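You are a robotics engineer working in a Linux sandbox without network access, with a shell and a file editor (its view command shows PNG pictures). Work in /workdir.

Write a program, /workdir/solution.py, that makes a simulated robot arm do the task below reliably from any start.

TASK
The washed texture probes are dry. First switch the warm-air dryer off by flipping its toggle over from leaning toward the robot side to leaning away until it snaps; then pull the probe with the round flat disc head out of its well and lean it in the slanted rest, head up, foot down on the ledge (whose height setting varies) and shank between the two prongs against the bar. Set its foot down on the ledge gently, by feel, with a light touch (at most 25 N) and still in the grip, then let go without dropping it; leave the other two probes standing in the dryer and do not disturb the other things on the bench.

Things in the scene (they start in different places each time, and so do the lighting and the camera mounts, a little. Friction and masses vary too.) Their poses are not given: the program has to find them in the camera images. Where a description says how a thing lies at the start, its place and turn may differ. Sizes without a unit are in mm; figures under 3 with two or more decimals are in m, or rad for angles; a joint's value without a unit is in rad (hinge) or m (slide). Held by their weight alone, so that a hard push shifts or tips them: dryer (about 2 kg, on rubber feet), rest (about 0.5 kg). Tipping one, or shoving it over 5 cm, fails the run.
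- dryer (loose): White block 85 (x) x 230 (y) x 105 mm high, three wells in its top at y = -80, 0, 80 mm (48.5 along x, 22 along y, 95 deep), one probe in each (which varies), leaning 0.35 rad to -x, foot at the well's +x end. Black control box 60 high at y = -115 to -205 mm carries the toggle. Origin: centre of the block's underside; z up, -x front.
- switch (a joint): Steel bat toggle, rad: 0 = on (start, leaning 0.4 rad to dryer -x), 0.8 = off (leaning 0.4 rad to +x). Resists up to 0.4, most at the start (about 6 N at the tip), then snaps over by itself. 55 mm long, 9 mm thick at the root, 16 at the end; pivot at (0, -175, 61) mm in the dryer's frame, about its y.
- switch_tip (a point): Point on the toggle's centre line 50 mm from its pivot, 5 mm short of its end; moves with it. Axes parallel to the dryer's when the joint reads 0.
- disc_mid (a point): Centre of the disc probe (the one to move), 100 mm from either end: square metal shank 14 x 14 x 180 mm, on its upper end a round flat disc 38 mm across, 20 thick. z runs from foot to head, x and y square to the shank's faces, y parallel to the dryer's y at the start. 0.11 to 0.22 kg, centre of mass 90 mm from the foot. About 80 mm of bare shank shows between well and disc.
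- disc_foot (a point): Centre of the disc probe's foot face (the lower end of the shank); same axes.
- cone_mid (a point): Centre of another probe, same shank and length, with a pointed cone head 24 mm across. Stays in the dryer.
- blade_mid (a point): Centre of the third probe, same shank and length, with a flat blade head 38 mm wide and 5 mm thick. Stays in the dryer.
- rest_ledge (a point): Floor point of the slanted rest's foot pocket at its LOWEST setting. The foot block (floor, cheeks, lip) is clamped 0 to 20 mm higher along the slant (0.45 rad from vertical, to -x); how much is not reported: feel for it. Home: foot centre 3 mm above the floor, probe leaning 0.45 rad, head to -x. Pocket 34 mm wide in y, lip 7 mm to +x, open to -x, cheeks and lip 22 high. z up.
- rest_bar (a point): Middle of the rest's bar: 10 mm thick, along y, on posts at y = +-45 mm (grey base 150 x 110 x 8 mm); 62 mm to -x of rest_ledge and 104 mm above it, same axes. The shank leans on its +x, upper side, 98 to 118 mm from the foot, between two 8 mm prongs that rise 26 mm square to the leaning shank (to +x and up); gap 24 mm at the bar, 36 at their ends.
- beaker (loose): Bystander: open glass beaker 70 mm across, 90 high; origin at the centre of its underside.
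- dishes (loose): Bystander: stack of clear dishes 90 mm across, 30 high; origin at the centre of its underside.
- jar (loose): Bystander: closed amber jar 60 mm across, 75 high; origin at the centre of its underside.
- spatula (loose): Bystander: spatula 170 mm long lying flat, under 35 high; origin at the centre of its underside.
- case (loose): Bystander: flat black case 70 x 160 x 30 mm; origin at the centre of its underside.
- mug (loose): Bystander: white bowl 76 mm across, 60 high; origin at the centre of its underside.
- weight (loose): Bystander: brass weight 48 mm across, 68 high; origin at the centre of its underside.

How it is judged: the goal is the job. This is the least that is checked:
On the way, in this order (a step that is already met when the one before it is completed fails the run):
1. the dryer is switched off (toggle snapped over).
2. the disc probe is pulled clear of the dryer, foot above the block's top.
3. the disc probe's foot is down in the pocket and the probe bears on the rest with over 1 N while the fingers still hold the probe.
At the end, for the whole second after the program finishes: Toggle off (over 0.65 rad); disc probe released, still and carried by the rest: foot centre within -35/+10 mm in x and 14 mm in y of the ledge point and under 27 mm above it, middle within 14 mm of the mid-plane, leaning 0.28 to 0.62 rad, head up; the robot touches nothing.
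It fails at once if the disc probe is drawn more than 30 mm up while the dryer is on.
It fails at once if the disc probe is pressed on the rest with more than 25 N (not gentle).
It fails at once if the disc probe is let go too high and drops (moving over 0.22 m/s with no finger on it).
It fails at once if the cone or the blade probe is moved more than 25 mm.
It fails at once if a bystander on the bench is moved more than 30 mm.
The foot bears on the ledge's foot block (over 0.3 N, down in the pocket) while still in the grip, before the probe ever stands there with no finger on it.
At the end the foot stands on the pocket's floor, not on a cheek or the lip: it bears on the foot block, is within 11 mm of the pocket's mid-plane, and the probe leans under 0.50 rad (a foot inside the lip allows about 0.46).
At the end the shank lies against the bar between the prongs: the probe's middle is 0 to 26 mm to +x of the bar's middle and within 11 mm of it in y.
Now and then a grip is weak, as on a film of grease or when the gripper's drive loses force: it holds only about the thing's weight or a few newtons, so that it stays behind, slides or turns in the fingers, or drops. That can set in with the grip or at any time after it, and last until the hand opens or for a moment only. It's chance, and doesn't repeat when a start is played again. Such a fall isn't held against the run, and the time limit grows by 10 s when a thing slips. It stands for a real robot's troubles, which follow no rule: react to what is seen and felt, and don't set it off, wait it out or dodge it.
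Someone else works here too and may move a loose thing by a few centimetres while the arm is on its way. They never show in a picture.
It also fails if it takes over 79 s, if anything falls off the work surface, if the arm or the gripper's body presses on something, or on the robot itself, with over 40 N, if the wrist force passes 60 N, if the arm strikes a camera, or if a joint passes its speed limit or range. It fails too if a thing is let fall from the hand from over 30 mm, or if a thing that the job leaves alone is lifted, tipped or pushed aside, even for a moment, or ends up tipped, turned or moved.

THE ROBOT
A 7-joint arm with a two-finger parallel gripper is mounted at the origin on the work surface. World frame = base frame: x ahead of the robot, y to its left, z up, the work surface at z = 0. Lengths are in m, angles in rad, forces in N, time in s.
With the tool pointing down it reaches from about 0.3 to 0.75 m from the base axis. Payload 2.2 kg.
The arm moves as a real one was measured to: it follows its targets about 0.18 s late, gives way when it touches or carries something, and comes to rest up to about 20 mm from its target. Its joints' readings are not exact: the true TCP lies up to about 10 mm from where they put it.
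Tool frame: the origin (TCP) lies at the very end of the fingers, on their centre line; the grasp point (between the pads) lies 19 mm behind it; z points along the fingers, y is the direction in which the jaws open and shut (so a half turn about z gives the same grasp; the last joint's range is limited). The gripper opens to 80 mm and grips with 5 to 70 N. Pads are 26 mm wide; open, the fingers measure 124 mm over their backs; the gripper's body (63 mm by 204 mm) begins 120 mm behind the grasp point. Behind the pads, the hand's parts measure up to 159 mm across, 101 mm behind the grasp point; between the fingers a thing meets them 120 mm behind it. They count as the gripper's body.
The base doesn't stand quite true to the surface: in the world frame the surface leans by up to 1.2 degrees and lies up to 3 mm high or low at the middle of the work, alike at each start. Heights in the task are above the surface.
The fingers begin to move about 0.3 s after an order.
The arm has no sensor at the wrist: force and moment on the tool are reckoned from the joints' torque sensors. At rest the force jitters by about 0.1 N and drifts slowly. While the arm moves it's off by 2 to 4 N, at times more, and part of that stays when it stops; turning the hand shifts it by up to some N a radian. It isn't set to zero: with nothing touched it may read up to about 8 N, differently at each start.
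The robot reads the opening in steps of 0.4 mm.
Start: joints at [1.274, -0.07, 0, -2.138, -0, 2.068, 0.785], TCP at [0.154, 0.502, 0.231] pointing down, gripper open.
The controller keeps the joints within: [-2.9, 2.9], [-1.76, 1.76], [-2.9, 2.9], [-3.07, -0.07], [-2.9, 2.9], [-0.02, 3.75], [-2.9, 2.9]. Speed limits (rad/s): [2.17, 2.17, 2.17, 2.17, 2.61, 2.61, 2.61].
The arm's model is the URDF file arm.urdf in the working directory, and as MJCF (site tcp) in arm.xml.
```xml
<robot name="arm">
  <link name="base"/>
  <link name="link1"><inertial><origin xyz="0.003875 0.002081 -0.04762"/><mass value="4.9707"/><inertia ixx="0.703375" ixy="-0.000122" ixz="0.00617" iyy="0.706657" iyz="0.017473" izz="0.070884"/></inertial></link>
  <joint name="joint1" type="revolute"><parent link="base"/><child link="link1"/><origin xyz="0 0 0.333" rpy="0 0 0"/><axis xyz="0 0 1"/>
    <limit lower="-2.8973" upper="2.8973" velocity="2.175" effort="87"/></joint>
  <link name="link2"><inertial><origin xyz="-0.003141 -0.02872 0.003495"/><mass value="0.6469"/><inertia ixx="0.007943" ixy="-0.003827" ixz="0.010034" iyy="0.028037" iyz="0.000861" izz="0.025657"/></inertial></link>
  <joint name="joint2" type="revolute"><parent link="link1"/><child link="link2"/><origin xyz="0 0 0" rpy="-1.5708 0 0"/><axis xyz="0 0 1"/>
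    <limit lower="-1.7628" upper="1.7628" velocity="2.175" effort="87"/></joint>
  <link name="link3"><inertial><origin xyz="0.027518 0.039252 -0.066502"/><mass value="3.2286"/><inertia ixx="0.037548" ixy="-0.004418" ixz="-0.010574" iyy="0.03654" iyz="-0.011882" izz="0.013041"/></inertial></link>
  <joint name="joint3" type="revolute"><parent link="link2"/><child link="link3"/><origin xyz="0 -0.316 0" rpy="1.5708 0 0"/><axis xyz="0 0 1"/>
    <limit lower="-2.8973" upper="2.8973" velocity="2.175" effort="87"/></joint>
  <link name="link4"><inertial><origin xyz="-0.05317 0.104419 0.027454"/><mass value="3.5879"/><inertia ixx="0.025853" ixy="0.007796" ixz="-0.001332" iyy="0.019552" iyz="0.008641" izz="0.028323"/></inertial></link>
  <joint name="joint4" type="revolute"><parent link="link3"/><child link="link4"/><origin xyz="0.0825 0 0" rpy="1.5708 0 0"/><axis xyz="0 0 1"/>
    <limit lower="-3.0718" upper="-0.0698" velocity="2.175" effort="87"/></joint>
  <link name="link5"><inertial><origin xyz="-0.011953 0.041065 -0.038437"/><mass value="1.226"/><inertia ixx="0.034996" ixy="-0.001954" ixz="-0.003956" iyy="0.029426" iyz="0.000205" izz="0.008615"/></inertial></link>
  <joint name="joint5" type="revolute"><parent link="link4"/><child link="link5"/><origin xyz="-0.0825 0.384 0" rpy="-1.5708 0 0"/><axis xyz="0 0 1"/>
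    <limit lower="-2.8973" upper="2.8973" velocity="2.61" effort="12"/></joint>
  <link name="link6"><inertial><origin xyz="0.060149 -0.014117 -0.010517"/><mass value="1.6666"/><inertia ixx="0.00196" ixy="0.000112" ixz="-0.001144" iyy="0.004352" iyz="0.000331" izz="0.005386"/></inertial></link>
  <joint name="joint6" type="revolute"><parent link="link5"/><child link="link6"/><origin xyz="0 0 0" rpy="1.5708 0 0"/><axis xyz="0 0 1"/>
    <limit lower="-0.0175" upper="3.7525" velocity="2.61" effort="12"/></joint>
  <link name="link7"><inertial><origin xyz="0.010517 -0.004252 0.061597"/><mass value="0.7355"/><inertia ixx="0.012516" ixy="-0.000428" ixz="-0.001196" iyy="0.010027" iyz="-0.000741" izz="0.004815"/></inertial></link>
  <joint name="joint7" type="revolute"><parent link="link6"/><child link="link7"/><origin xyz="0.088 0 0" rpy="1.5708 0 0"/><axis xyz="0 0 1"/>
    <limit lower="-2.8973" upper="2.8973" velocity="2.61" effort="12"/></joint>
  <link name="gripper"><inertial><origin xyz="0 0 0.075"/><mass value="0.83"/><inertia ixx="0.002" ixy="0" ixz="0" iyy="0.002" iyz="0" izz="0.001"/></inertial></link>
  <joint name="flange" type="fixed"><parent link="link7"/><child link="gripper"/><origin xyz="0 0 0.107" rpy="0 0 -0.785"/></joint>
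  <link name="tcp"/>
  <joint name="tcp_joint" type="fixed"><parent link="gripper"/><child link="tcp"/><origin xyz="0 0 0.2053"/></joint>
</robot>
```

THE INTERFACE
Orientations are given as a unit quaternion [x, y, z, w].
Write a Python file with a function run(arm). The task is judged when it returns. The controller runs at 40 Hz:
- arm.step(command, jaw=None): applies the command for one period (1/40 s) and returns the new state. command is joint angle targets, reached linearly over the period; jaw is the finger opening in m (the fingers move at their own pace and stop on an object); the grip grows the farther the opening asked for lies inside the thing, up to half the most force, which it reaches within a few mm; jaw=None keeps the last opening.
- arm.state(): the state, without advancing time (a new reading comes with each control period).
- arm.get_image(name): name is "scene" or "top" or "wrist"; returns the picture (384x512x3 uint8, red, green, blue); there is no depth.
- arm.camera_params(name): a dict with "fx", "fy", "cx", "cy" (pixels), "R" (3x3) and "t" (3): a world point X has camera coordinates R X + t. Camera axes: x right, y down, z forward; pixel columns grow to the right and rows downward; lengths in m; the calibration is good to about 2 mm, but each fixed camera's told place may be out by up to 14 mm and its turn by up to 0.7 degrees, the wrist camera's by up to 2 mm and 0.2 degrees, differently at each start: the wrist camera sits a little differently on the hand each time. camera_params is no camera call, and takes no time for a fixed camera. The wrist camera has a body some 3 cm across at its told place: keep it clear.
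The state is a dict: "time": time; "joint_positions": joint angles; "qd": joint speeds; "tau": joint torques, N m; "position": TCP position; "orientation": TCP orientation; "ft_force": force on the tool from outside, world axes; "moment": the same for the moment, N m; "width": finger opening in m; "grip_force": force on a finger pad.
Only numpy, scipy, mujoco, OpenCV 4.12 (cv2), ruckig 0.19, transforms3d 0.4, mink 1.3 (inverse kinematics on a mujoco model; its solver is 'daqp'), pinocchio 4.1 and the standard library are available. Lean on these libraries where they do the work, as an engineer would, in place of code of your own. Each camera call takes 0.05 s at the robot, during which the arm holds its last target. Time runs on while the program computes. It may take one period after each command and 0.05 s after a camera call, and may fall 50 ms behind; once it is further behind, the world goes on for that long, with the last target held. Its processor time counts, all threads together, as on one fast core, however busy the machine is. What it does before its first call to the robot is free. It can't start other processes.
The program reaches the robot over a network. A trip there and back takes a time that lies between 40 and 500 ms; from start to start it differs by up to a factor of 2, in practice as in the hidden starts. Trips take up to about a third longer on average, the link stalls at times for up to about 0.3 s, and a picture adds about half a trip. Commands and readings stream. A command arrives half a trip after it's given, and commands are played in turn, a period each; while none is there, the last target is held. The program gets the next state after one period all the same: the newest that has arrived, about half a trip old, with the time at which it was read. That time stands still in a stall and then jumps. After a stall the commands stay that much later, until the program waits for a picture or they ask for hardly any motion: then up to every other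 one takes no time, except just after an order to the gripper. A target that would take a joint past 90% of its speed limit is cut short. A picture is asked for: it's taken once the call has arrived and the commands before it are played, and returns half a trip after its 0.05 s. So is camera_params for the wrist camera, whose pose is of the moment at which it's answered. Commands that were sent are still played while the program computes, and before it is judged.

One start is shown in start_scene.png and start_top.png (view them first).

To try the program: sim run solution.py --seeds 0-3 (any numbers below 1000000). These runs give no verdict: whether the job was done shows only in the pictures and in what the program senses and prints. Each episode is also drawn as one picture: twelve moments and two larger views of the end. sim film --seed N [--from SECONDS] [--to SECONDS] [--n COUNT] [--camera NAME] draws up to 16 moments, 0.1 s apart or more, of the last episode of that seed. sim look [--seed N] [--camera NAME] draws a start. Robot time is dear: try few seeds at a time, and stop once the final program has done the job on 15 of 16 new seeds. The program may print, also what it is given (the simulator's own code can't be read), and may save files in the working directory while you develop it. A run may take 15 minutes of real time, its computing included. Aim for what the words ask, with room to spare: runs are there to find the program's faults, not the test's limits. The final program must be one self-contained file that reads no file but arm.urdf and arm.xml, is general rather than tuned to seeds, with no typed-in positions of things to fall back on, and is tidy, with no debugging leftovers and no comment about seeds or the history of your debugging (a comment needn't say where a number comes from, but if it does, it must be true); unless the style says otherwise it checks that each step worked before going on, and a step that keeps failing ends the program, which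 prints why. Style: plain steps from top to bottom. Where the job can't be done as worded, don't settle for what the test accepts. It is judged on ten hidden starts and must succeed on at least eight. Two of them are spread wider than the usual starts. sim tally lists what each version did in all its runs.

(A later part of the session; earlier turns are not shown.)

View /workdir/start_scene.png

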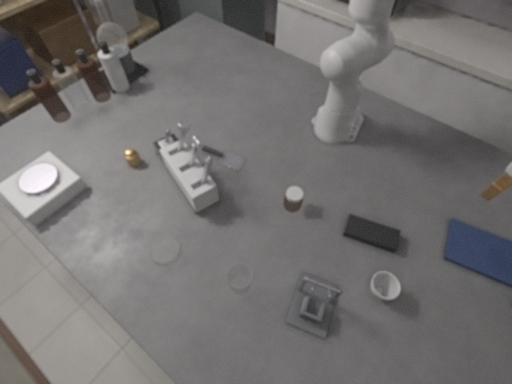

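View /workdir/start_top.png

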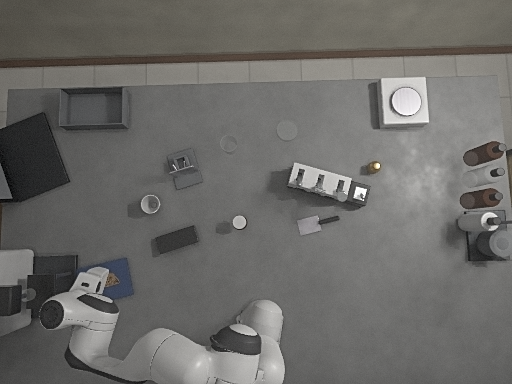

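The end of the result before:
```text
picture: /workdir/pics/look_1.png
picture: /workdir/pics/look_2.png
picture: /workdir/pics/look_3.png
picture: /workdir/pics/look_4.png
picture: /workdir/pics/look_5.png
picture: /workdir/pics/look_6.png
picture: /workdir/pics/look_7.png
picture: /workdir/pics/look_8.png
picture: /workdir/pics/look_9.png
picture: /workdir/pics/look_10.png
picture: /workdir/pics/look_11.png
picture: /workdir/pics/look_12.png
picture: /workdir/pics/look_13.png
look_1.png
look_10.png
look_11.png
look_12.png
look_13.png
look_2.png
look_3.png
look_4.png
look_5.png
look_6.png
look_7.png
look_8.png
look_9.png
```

```bash
cd /workdir; mkdir -p dev; python3 -c "
import cv2,numpy as np
I=[cv2.imread(f'pics/look_{i}.png') for i in range(1,14)]
print([i.shape for i in I])
cv2.imwrite('dev/a.png',np.vstack([np.hstack(I[0:6:2]),np.hstack(I[6:12:2])]))
cv2.imwrite('dev/b.png',np.vstack([np.hstack(I[1:6:2]),np.hstack(I[7:12:2])]))
"
```

View /workdir/dev/a.png

View /workdir/dev/b.png

View /workdir/pics/look_13.png

```text
[(384, 512, 3), (384, 512, 3), (384, 512, 3), (384, 512, 3), (384, 512, 3), (384, 512, 3), (384, 512, 3), (384, 512, 3), (384, 512, 3), (384, 512, 3), (384, 512, 3), (384, 512, 3), (384, 512, 3)]
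```

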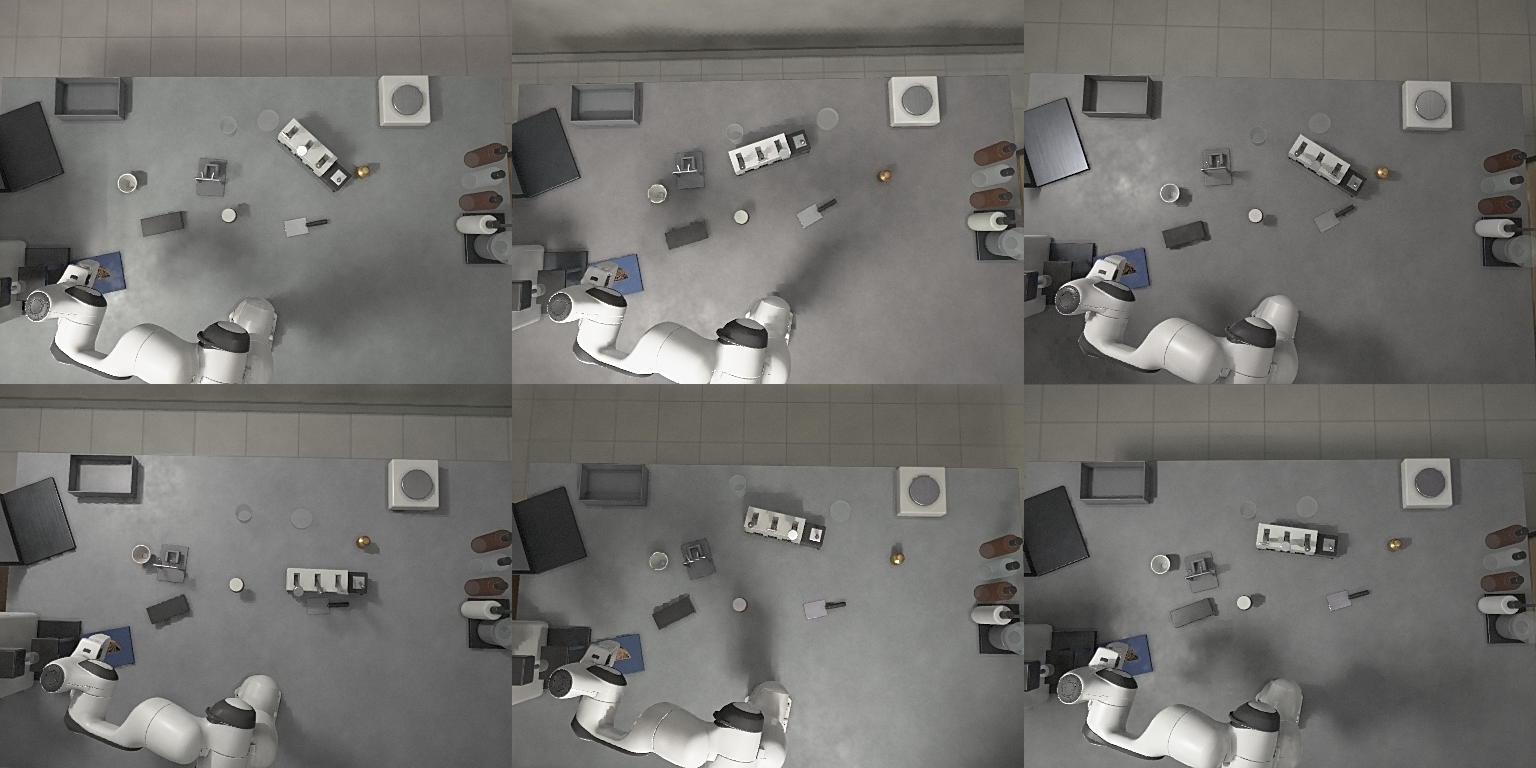

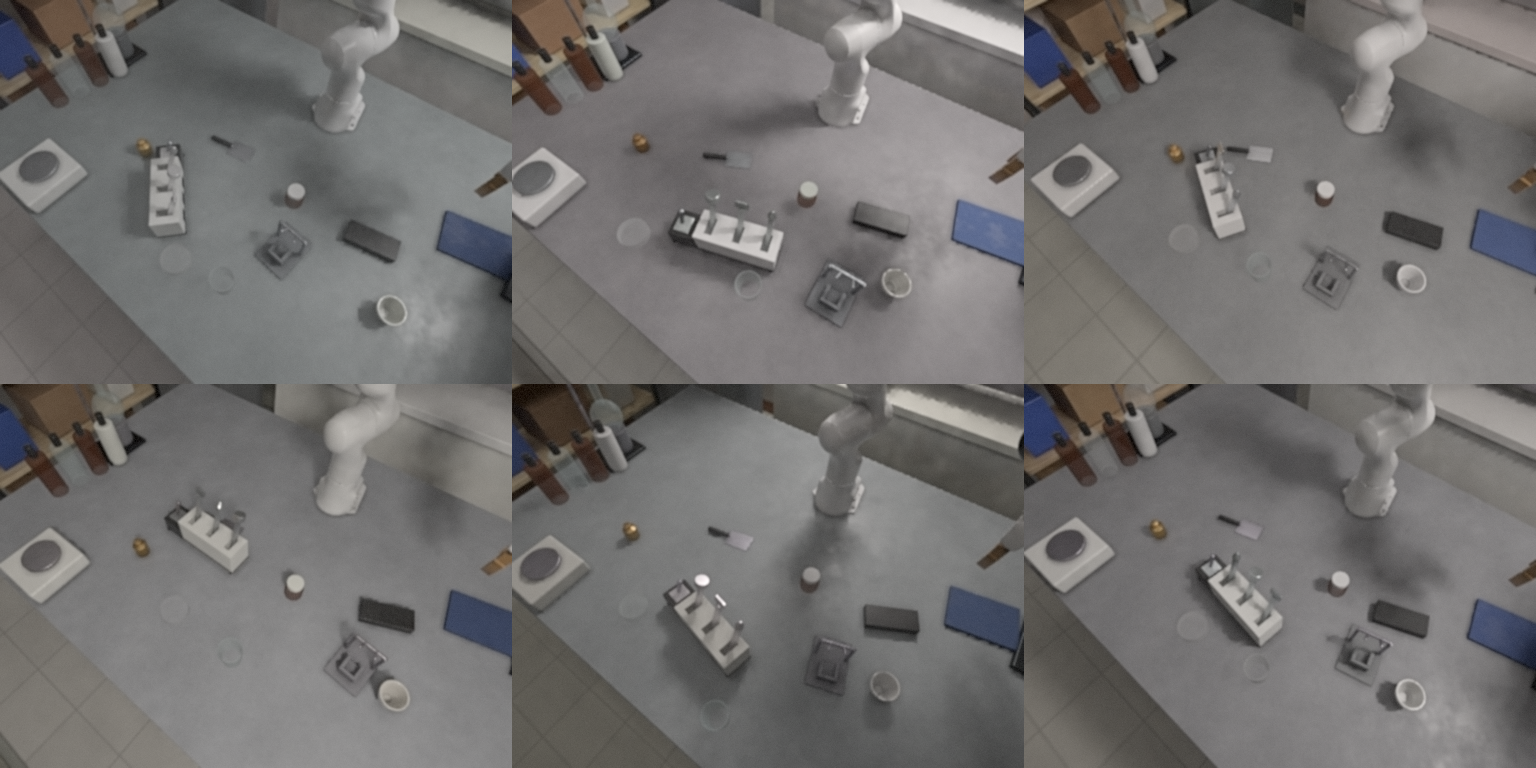

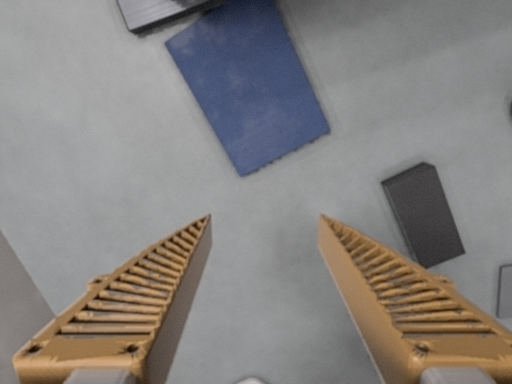

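```bash
cd /workdir; cat > dev/explore1.py <<'EOF'
import numpy as np, mujoco, cv2, pickle, time
from scipy.spatial.transform import Rotation as Rot
M=mujoco.MjModel.from_xml_path('arm.xml'); D=mujoco.MjData(M)
QH=np.array([0,-0.07,0,-2.138,0,2.068,0.785])
def fk(q):
    D.qpos[:]=q; mujoco.mj_kinematics(M,D); mujoco.mj_comPos(M,D)
    return D.site_xpos[0].copy(), D.site_xmat[0].reshape(3,3).copy()
def ik(p,R,q):
    q=q.copy(); J=np.zeros((6,7))
    for i in range(100):
        a,B=fk(q); e=np.r_[p-a,Rot.from_matrix(R@B.T).as_rotvec()]
        if np.abs(e).max()<1e-5: break
        mujoco.mj_jacSite(M,D,J[:3],J[3:],0)
        d=J.T@np.linalg.solve(J@J.T+1e-4*np.eye(6),e)
        q+=d*min(1,0.2/np.abs(d).max())
    return q
def tool(yaw,tilt):
    return Rot.from_euler('ZY',[yaw,-tilt]).as_matrix()@np.diag([1,-1,-1.])
def run(arm):
    log=[];pics=[]
    def snap(n,tag):
        t0=arm.state()['time']
        im=arm.get_image(n); c=arm.camera_params(n); s=arm.state()
        pics.append((tag,n,im,c,s)); print(tag,n,round(t0,2),round(s['time'],2))
        return c
    ct=snap('top','start'); snap('scene','start'); cw=snap('wrist','start')
    s=arm.state(); print(s); print(ct); print(cw)
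    def bp(u,v,z):
        R=np.array(ct['R']);o=-R.T@np.array(ct['t']);d=R.T@np.array([(u-ct['cx'])/ct['fx'],(v-ct['cy'])/ct['fy'],1]);return o+d*(z-o[2])/d[2]
    dry=bp(306,146,.105);box=bp(339,178,.06);rest=bp(211,177,.01)
    y=dry-box; yaw=np.arctan2(y[1],y[0])-np.pi/2
    print(dry,box,rest,yaw)
    qc=np.array(s['joint_positions'])
    def step(q,j=None):
        s=arm.step(q,j); log.append((q.copy(),s)); return s
    def go(p,R,T,j=None,hold=0.8):
        nonlocal qc
        q1=ik(np.array(p),R,qc); n=int(T*40)
        for i in range(1,n+1):
            u=i/n; step(qc+(q1-qc)*(10*u**3-15*u**4+6*u**5),j)
        qc=q1
        for i in range(int(hold*40)): s=step(qc)
        print('err',np.round((np.array(s['position'])-p)*1000,1),np.round(np.array(s['joint_positions'])-qc,4),np.round(s['ft_force'],1))
    go([rest[0]-.06,rest[1],.25],tool(0,0),2); snap('wrist','rest1')
    go([rest[0]-.10,rest[1],.20],tool(0,.45),1.5); snap('wrist','rest2')
    go([rest[0]-.10,rest[1]+.12,.18],tool(-.9,.6),2); snap('wrist','rest3')
    go([rest[0]-.02,rest[1],.18],tool(0,0),2,0.04); snap('wrist','rest4')
    go([rest[0]-.06,rest[1],.30],tool(0,0),1.2)
    X=np.array([np.cos(yaw),np.sin(yaw),0]);Y=np.array([-np.sin(yaw),np.cos(yaw),0]);Z=np.array([0,0,1.]);dry[2]=0
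    go(dry-.06*X-.05*Y+.30*Z,tool(yaw,0),2,.08); snap('wrist','dry1');snap('top','dry1');snap('scene','dry1')
    go(dry-.075*X+.26*Z,tool(yaw,.35),1.5); snap('wrist','dry2')
    go(dry-.04*X-.175*Y+.26*Z,tool(yaw,0),1.5,0.); snap('wrist','dry3')
    go(dry-.05*X-.175*Y+.15*Z,tool(yaw,0),1.5); snap('wrist','dry4');snap('scene','dry4')
    pickle.dump((log,pics),open('dev/e1.pkl','wb'))
EOF
sim run dev/explore1.py --seeds 0
```

```text
seed 0: ran (26.3 s)
  peaks (forces smoothed over 0.04 s; joint_speed as a share of its limit): {'wrist_N': 1.29, 'joint_speed': 0.65}
  printed:
    start top 0.0 0.11
    start scene 0.11 0.26
    start wrist 0.26 0.46
    {'time': 0.4583, 'joint_positions': array([ 1.27404801e+00, -6.52864633e-02,  2.99198203e-05, -2.13843111e+00,
           -1.29607478e-05,  2.06800523e+00,  7.84990766e-01]), 'qd': array([-0.00117713,  0.0029983 , -0.00047809,  0.00099205, -0.00075657,
           -0.0003883 ,  0.00052176]), 'tau': array([  1.19277692, -31.86521468,   1.09413768,  24.22646212,
             1.08447081,   1.95910748,  -0.21200605]), 'position': array([0.15332413, 0.50146724, 0.22837817]), 'orientation': array([ 0.80385333,  0.59482201, -0.00206173,  0.00153385]), 'ft_force': array([ 2.67984396,  3.17735289, -5.59180621]), 'moment': array([ 0.38743221, -0.70232716, -0.21525124]), 'grip_force': 0.0, 'width': 0.080608}
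    {'fx': 384.92651078111373, 'fy': 384.92651078111373, 'cx': 258.4124590714616, 'cy': 187.42931393726877, 'R': array([[-0.01295062, -0.99976818, -0.01720089],
           [-0.99399299,  0.01474161, -0.10844641],
           [ 0.10867484,  0.01569312, -0.99395347]]), 't': array([-0.01594869,  0.51190271,  1.51968337])}
    {'fx': 265.46179556216447, 'fy': 265.46179556216447, 'cx': 256.4119039948349, 'cy': 190.921351906341, 'R': array([[ 9.56283788e-01, -2.92440277e-01,  7.09821189e-06],
           [-2.80831230e-01, -9.18315272e-01,  2.78981866e-01],
           [-8.15790160e-02, -2.66787829e-01, -9.60296370e-01]]), 't': array([0.00510955, 0.46618828, 0.56664077])}
    [ 0.66110186 -0.20981248  0.105     ] [ 0.54069243 -0.34091653  0.06      ] [0.55931559 0.170451   0.01      ] -0.7429027245830776
    err [  1.5   3.7 -11.1] [ 0.0001  0.0153 -0.003  -0.014   0.0197  0.0311 -0.0278] [ 7.6 -1.1 -7.1]
    rest1 wrist 3.27 3.47
    err [ 0.5  1.3 -8. ] [ 0.019   0.0305 -0.0149  0.018   0.0227 -0.0113 -0.0282] [ 5.7 -1.7 -4.1]
    rest2 wrist 5.77 5.98
    err [-6.6 -1.2 -7.1] [ 0.0164 -0.0114 -0.021  -0.0268  0.0176  0.0262 -0.0391] [ 5.2 -5.  -2.5]
    rest3 wrist 8.78 8.99
    err [-3.4 -2.9 -9.6] [ 0.0052  0.0134  0.0004 -0.0049 -0.0234  0.0005  0.0319] [ 5.6 -1.2 -8. ]
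    rest4 wrist 11.79 12.01
    err [ 3.7 -4.1 -7.1] [ 0.001   0.0036 -0.0018 -0.0156 -0.018   0.0254  0.0077] [ 5.2 -1.8 -6.2]
    err [-3.6 -1.5 -6.4] [ 0.0046 -0.0173  0.0012 -0.0404 -0.0183  0.0326 -0.0154] [ 5.  -3.4 -6.4]
    dry1 wrist 16.8 17.02
    dry1 top 17.02 17.17
    dry1 scene 17.17 17.3
    err [ 2.4 -1.  -7.4] [ 0.0001  0.0289 -0.0037  0.0228  0.023  -0.0137 -0.0302] [ 6.8 -5.7 -5.1]
    dry2 wrist 19.6 19.82
    err [-3.5  0.8 -5.9] [ 0.0067 -0.0181  0.0029 -0.0387 -0.024   0.033   0.0303] [ 5.6 -3.2 -5.8]
    dry3 wrist 22.11 22.32
    err [-4.3 -1.  -1.9] [ 0.0114  0.0068 -0.0089  0.0051 -0.022  -0.0137  0.0303] [ 5.6 -5.7 -7.2]
    dry4 wrist 24.62 24.82
    dry4 scene 24.82 24.97
seed 0 drawn, picture: /workdir/pics/film_1_0.png
1 run
```

```bash
cd /workdir; cat > dev/v1.py <<'EOF'
import pickle,cv2,numpy as np
from scipy.spatial.transform import Rotation as Rot
np.set_printoptions(precision=4,suppress=True,linewidth=160)
log,pics=pickle.load(open('dev/e1.pkl','rb'))
W=[p for p in pics if p[1]=='wrist']
for t,n,im,c,s in W:
    R=Rot.from_quat(s['orientation']).as_matrix(); o=-c['R'].T@c['t']
    print(t,R.T@(o-s['position']),Rot.from_matrix(R.T@c['R'].T).as_euler('xyz'))
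print(R.T@c['R'].T)
print(pics[1][3], -pics[1][3]['R'].T@pics[1][3]['t'], -pics[0][3]['R'].T@pics[0][3]['t'])
I=[cv2.resize(p[2][:,:,::-1],None,fx=2,fy=2,interpolation=cv2.INTER_CUBIC) for p in W[1:]]
cv2.imwrite('dev/a.png',np.vstack([np.hstack(I[0:2]),np.hstack(I[2:4])]))
cv2.imwrite('dev/b.png',np.vstack([np.hstack(I[4:6]),np.hstack(I[6:8])]))
EOF
python3 dev/v1.py; python3 -c "import matplotlib"
```

View /workdir/dev/a.png

View /workdir/dev/b.png

View /workdir/pics/film_1_0.png

```text
start [ 0.0804 -0.0051 -0.1861] [-0.2776 -0.      1.5709]
rest1 [ 0.0804 -0.0051 -0.1861] [-0.2777  0.      1.5708]
rest2 [ 0.0804 -0.0051 -0.1861] [-0.2775 -0.      1.5708]
rest3 [ 0.0804 -0.0051 -0.1861] [-0.2775  0.0001  1.5707]
rest4 [ 0.0804 -0.0051 -0.1861] [-0.2776  0.      1.5708]
dry1 [ 0.0804 -0.0051 -0.1861] [-0.2776  0.      1.5708]
dry2 [ 0.0805 -0.0051 -0.1861] [-0.2775  0.      1.5709]
dry3 [ 0.0804 -0.0051 -0.1861] [-0.2775  0.0001  1.5709]
dry4 [ 0.0804 -0.0051 -0.1861] [-0.2775  0.      1.5708]
[[ 0.     -0.9617 -0.274 ]
 [ 1.     -0.      0.    ]
 [-0.     -0.274   0.9617]]
{'fx': 304.5141569918367, 'fy': 304.5141569918367, 'cx': 251.2803302555031, 'cy': 192.96753570879943, 'R': array([[-0.6253,  0.7801,  0.0208],
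       [ 0.6865,  0.5626, -0.4606],
       [-0.371 , -0.2738, -0.8874]]), 't': array([ 0.3066, -0.2839,  1.201 ])} [0.8322 0.2493 0.9286] [ 0.3435 -0.0473  1.5657]
Traceback (most recent call last):
  File "<string>", line 1, in <module>
    import matplotlib
ModuleNotFoundError: No module named 'matplotlib'
```

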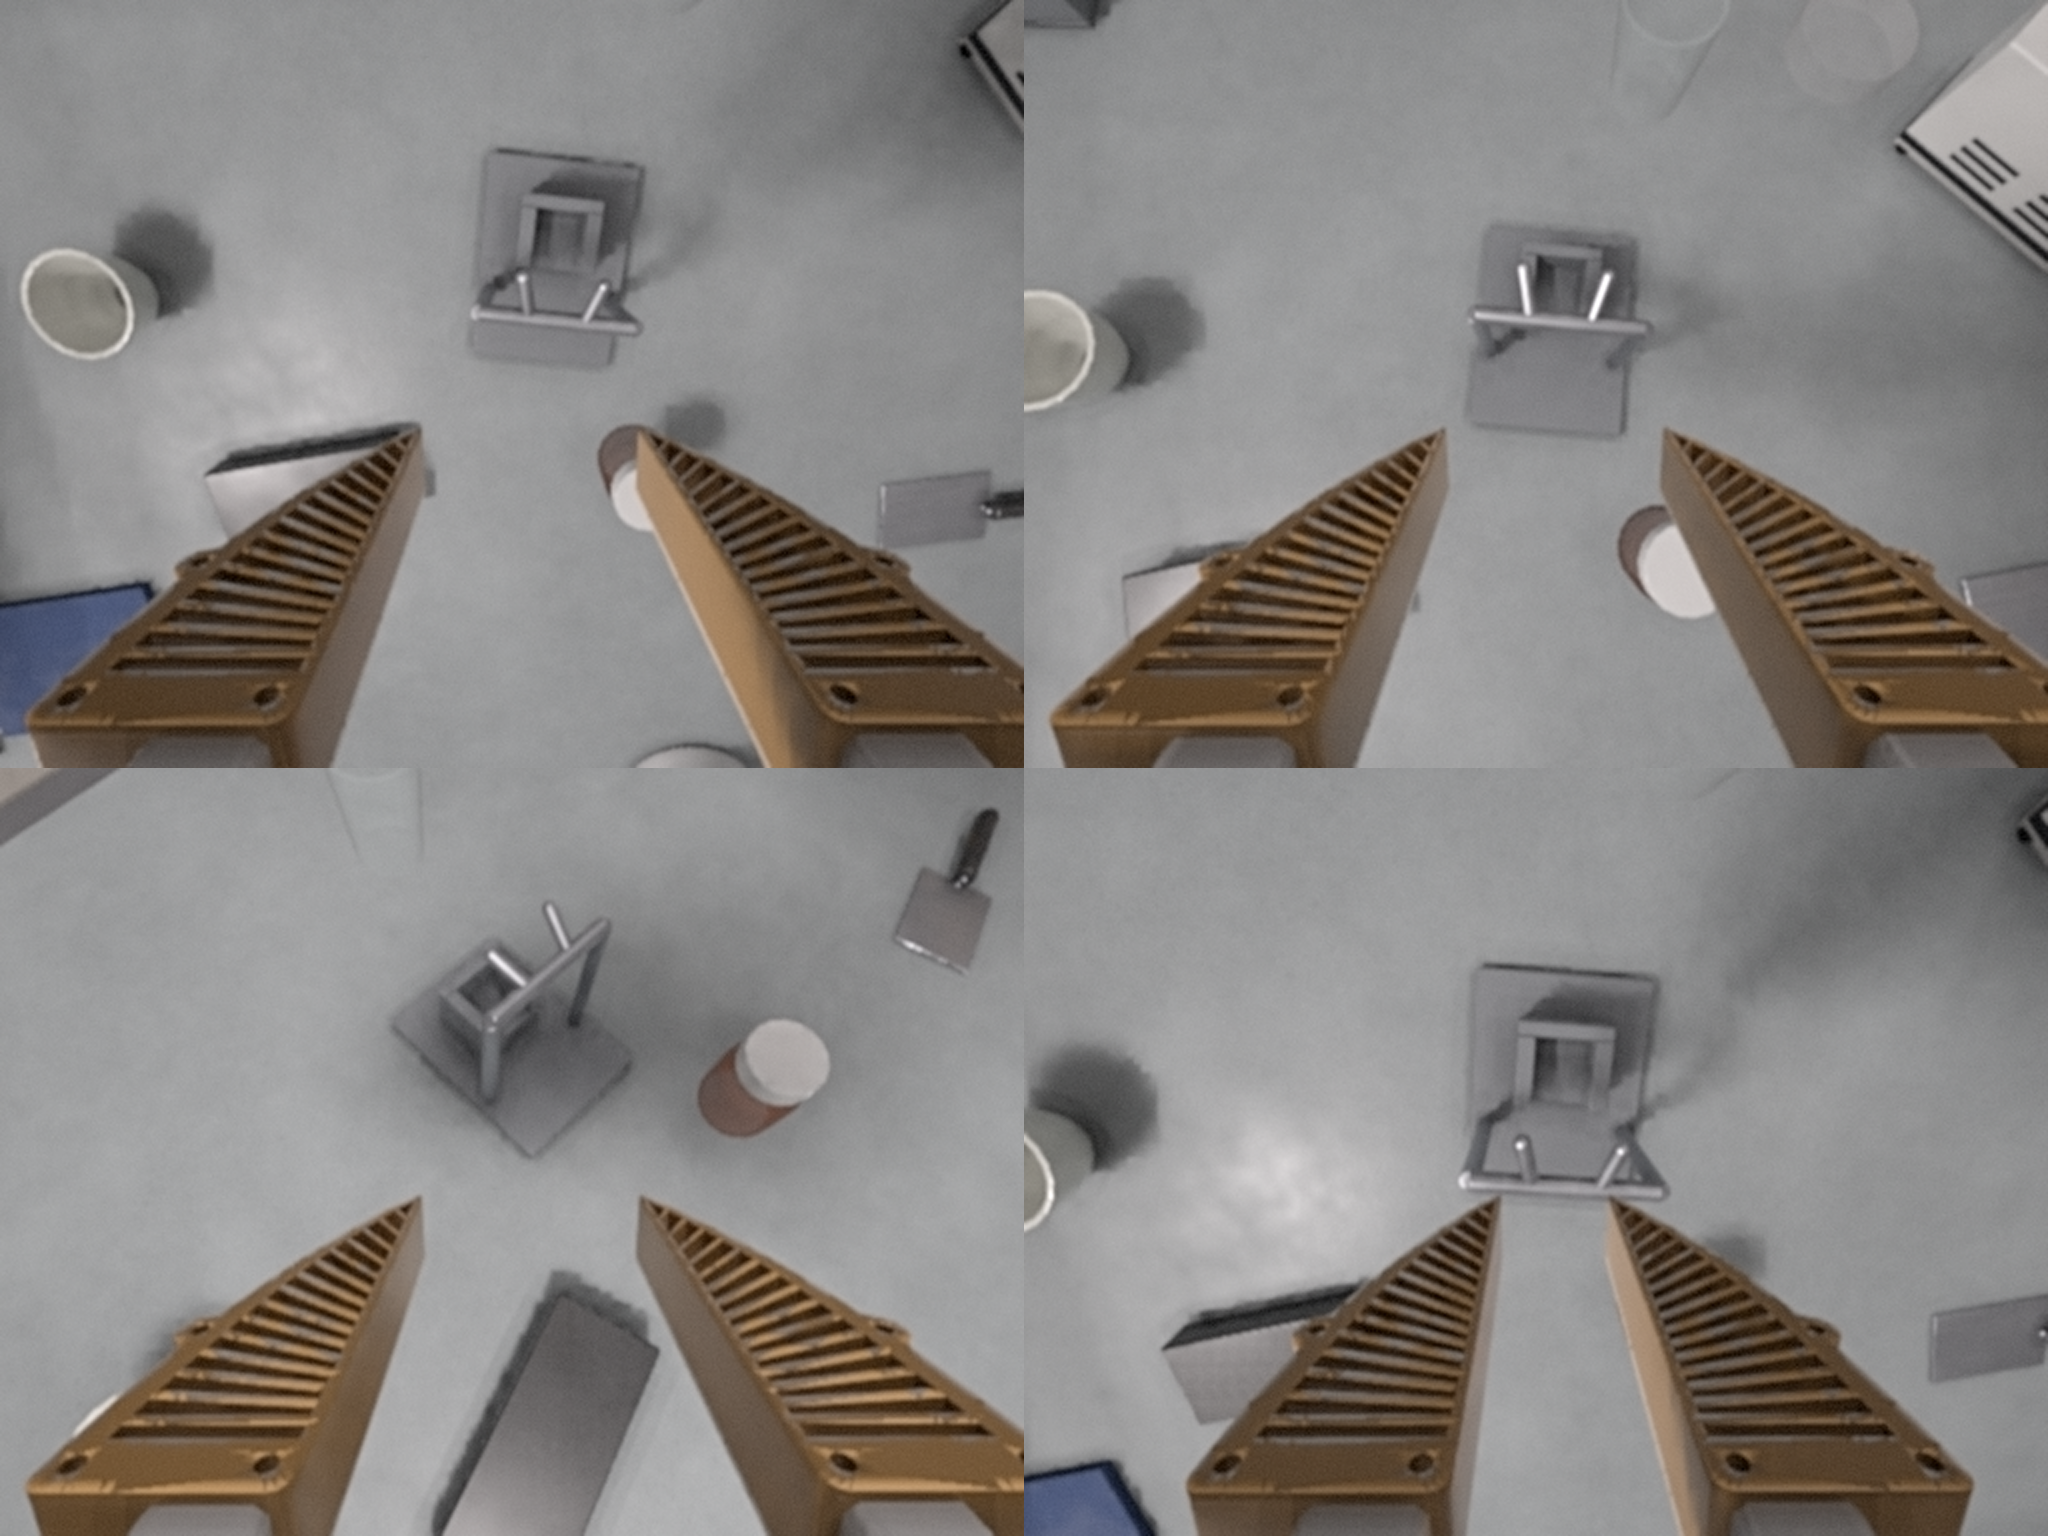

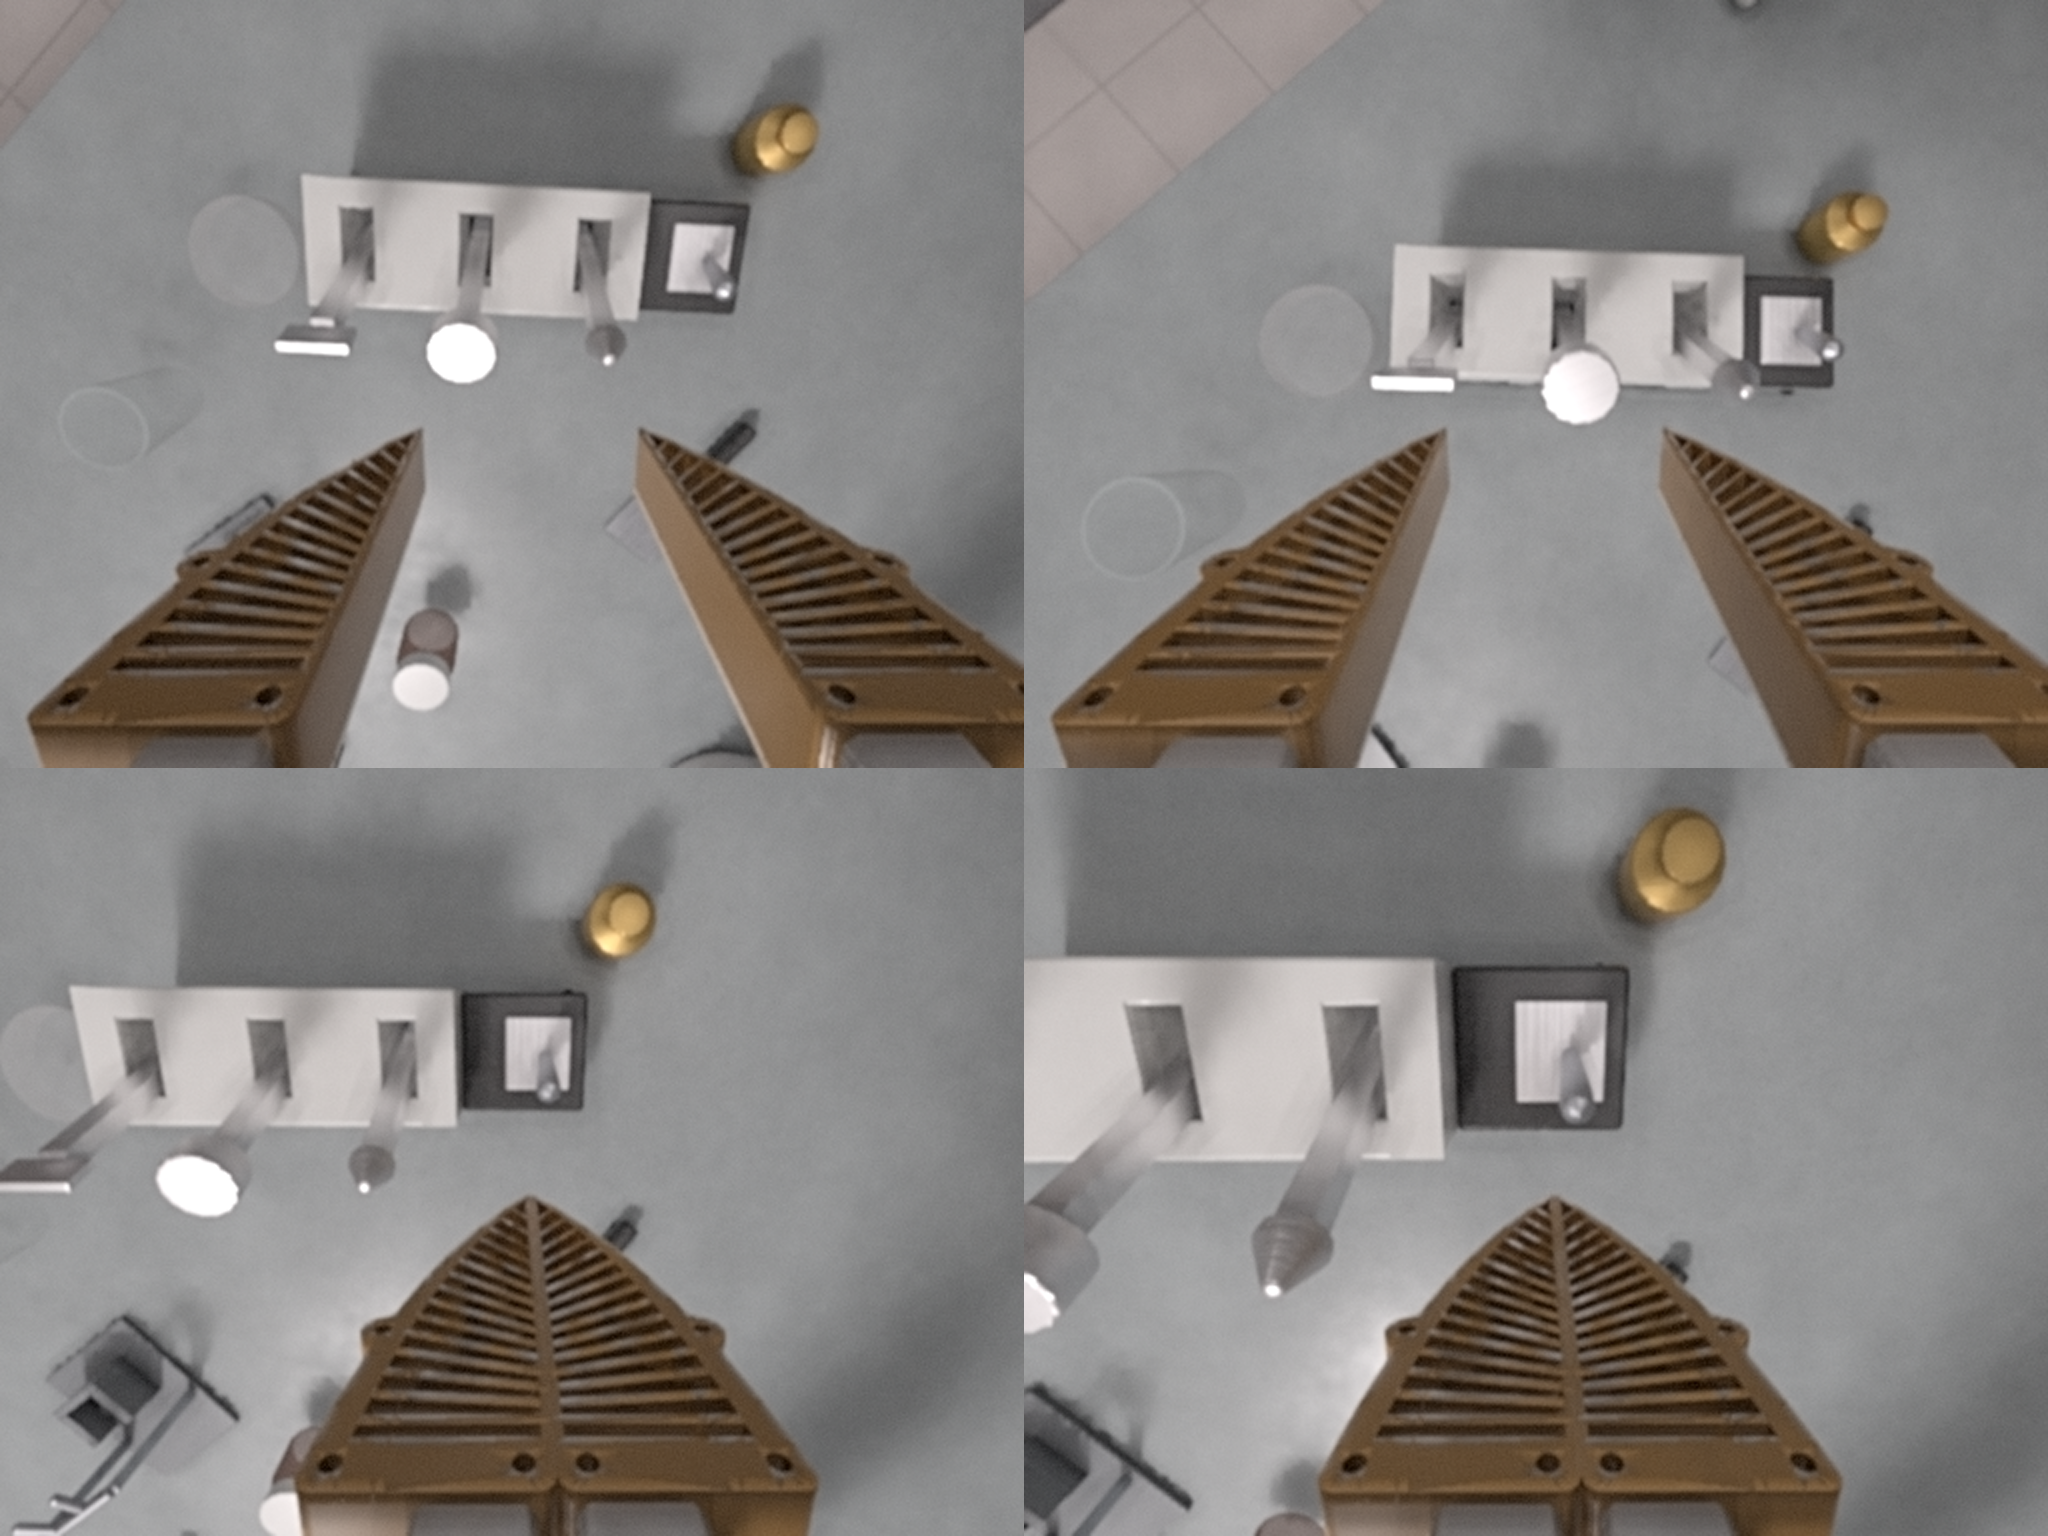

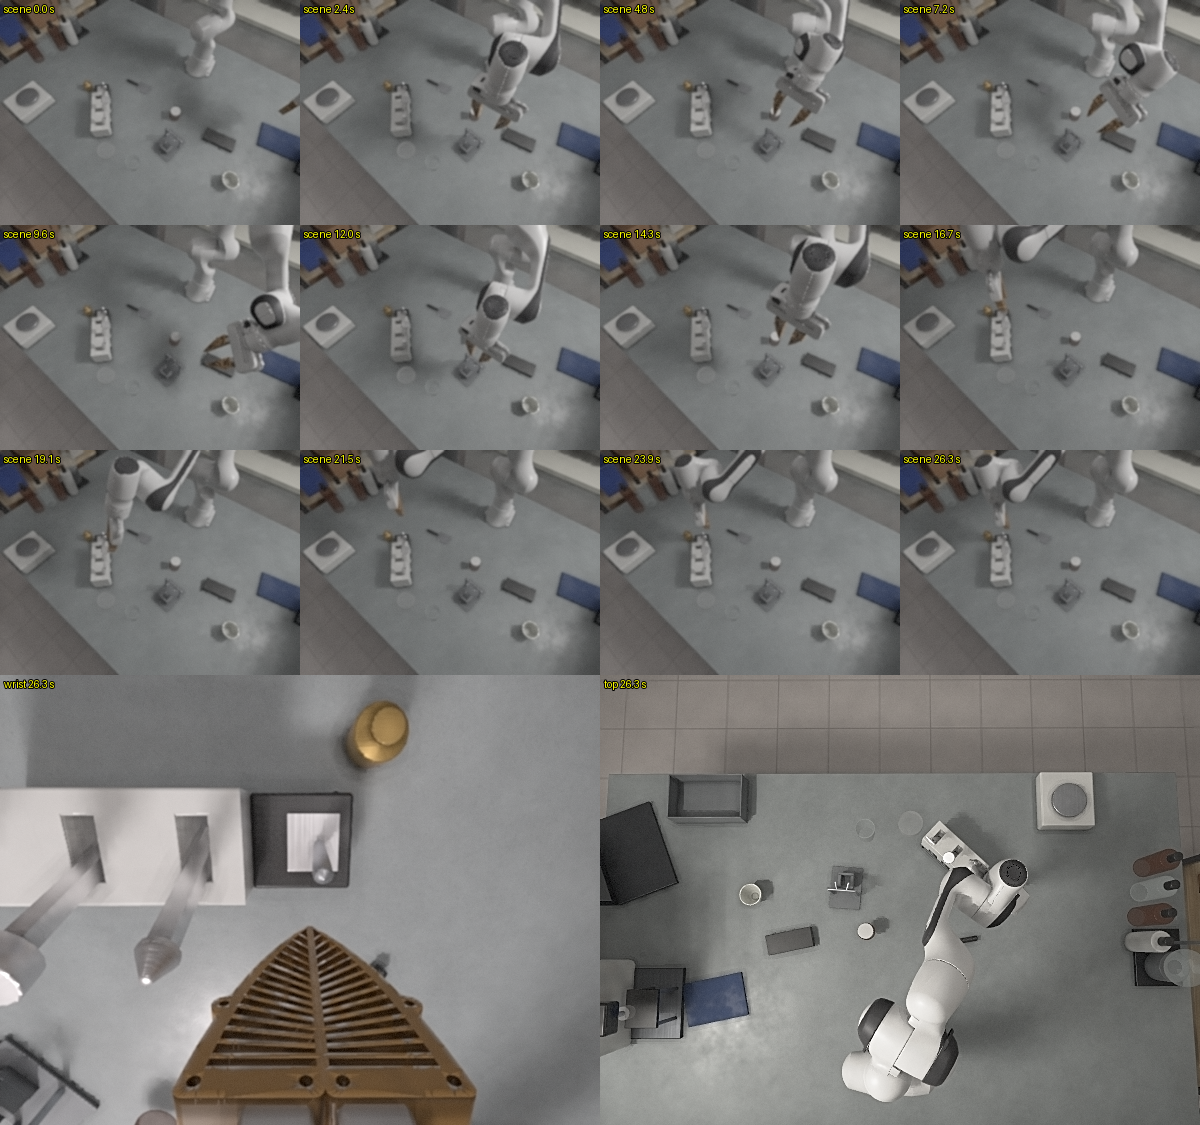

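```bash
cd /workdir; cat > dev/plot.py <<'EOF'
import cv2,numpy as np
COL=[(0,0,220),(0,160,0),(220,0,0),(0,160,200),(200,0,200),(160,160,0),(0,0,0)]
def plot(panels,fn,W=1600,H=200):
    out=[]
    for name,t,Y in panels:
        Y=np.array(Y,float).reshape(len(t),-1);t=np.array(t);im=np.full((H,W,3),255,np.uint8)
        lo,hi=np.nanmin(Y),np.nanmax(Y);hi+=1e-9
        fx=lambda t_:(60+(t_-t[0])/(t[-1]-t[0])*(W-70));fy=lambda y:H-15-(y-lo)/(hi-lo)*(H-30)
        for y in np.linspace(lo,hi,5):
            cv2.line(im,(60,int(fy(y))),(W,int(fy(y))),(225,)*3);cv2.putText(im,'%.4g'%y,(0,int(fy(y))+4),0,.4,(0,0,0))
        if lo<0<hi: cv2.line(im,(60,int(fy(0))),(W,int(fy(0))),(150,)*3)
        for x in np.arange(np.ceil(t[0]),t[-1],max(1,round((t[-1]-t[0])/30))):
            cv2.line(im,(int(fx(x)),0),(int(fx(x)),H),(225,)*3);cv2.putText(im,'%d'%x,(int(fx(x)),H-2),0,.4,(0,0,0))
        for k in range(Y.shape[1]):
            cv2.polylines(im,[np.int32(np.c_[fx(t),fy(Y[:,k])]*16)],False,COL[k%7],1,cv2.LINE_AA,4)
        cv2.putText(im,name,(70,12),0,.5,(0,0,0));out.append(im)
    cv2.imwrite(fn,np.vstack(out))
EOF
cat > dev/v2.py <<'EOF'
import sys;sys.path.insert(0,'dev')
from plot import *;from explore1 import *
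np.set_printoptions(precision=3,suppress=True,linewidth=160)
log,pics=pickle.load(open('dev/e1.pkl','rb'))
t=np.array([s['time'] for q,s in log]);qc=np.array([q for q,s in log]);q=np.array([s['joint_positions'] for _,s in log]);qd=np.array([s['qd'] for _,s in log]);tau=np.array([s['tau'] for _,s in log])
pe=[];re=[]
for a,b in zip(qc,q):
    p,R=fk(a);p2,R2=fk(b);pe.append(p2-p);re.append(Rot.from_matrix(R2@R.T).as_rotvec())
plot([('qerr',t,q-qc),('qd',t,qd),('pe',t,pe),('re',t,re),('F',t,[s['ft_force'] for _,s in log]),('M',t,[s['moment'] for _,s in log]),('w',t,[s['width'] for _,s in log])],'dev/a.png')
# regress: residual dynamics torque on impedance terms
M.opt.gravity[:]=0
for d in range(0,7):
    A=[];B=[]
    qdd=np.gradient(qd,axis=0)*40
    for i in range(10,len(t)):
        e=qc[i-d]-q[i];fk(q[i]);J=np.zeros((6,7));mujoco.mj_jac(M,D,J[:3],J[3:],D.xpos[-1],M.nbody-1)
        D.qvel[:]=qd[i];D.qacc[:]=qdd[i];mujoco.mj_inverse(M,D)
        if np.abs(qd[i]).min()>=0:
            ok=np.abs(qd[i])>0.03
            row=np.c_[np.diag(e),J[:3].T@J[:3]@e,J[3:].T@J[3:]@e,-np.diag(qd[i]),-J[:3].T@J[:3]@qd[i],-J[3:].T@J[3:]@qd[i],-np.diag(np.sign(qd[i]))]
            A.append(row[ok]);B.append(D.qfrc_inverse[ok].copy())
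    A=np.vstack(A);B=np.concatenate(B)
    k=7; x,res,*_=np.linalg.lstsq(np.delete(A,k,1),B-750*A[:,k],rcond=None);print(d,np.sqrt(res/len(B)),x)
EOF
python3 dev/v2.py
```

View /workdir/dev/a.png

```text
0 [1.828] [-286.769  -62.636 -218.589  -54.477   18.752   32.927    5.218  -11.947  -77.397  -19.101  -68.09   -20.264    4.75     7.348    1.283  200.521   -3.108
   -1.153   -0.21    -0.389    1.531    0.402    0.407   -0.009]
1 [1.672] [-272.061  -67.999 -204.511  -54.62    18.973   34.148    3.947   -9.754  -68.268  -18.778  -60.029  -19.121    4.412    6.995    0.952  184.262   -2.519
   -1.057   -0.397   -0.308    1.514    0.403    0.456    0.012]
2 [1.541] [-253.622  -74.204 -186.394  -55.483   18.793   36.159    2.361   -7.014  -58.809  -18.415  -51.53   -18.113    3.953    6.706    0.616  167.191   -1.921
   -0.928   -0.585   -0.207    1.486    0.401    0.529    0.032]
3 [1.436] [-231.276  -81.214 -164.24   -57.471   17.756   39.311    0.385   -3.603  -49.281  -17.943  -42.904  -17.291    3.313    6.48     0.284  149.347   -1.331
   -0.765   -0.769   -0.091    1.44     0.387    0.636    0.051]
4 [1.356] [-206.039  -88.911 -140.051  -61.089   15.39    43.674   -1.953    0.302  -40.216  -17.29   -34.842  -16.692    2.482    6.242   -0.015  130.959   -0.825
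   -0.577   -0.949    0.027    1.368    0.354    0.778    0.068]
5 [1.302] [-181.201  -97.115 -119.128  -66.782   11.862   48.108   -4.378    3.809  -32.443  -16.396  -28.388  -16.298    1.608    5.785   -0.228  112.582   -0.553
   -0.389   -1.126    0.116    1.264    0.298    0.917    0.08 ]
6 [1.272] [-161.988 -105.548 -108.364  -74.472    8.412   50.105   -6.37     5.575  -26.696  -15.211  -24.291  -15.961    0.96     4.898   -0.3     94.919   -0.629
   -0.243   -1.3      0.141    1.129    0.234    0.98     0.083]
```

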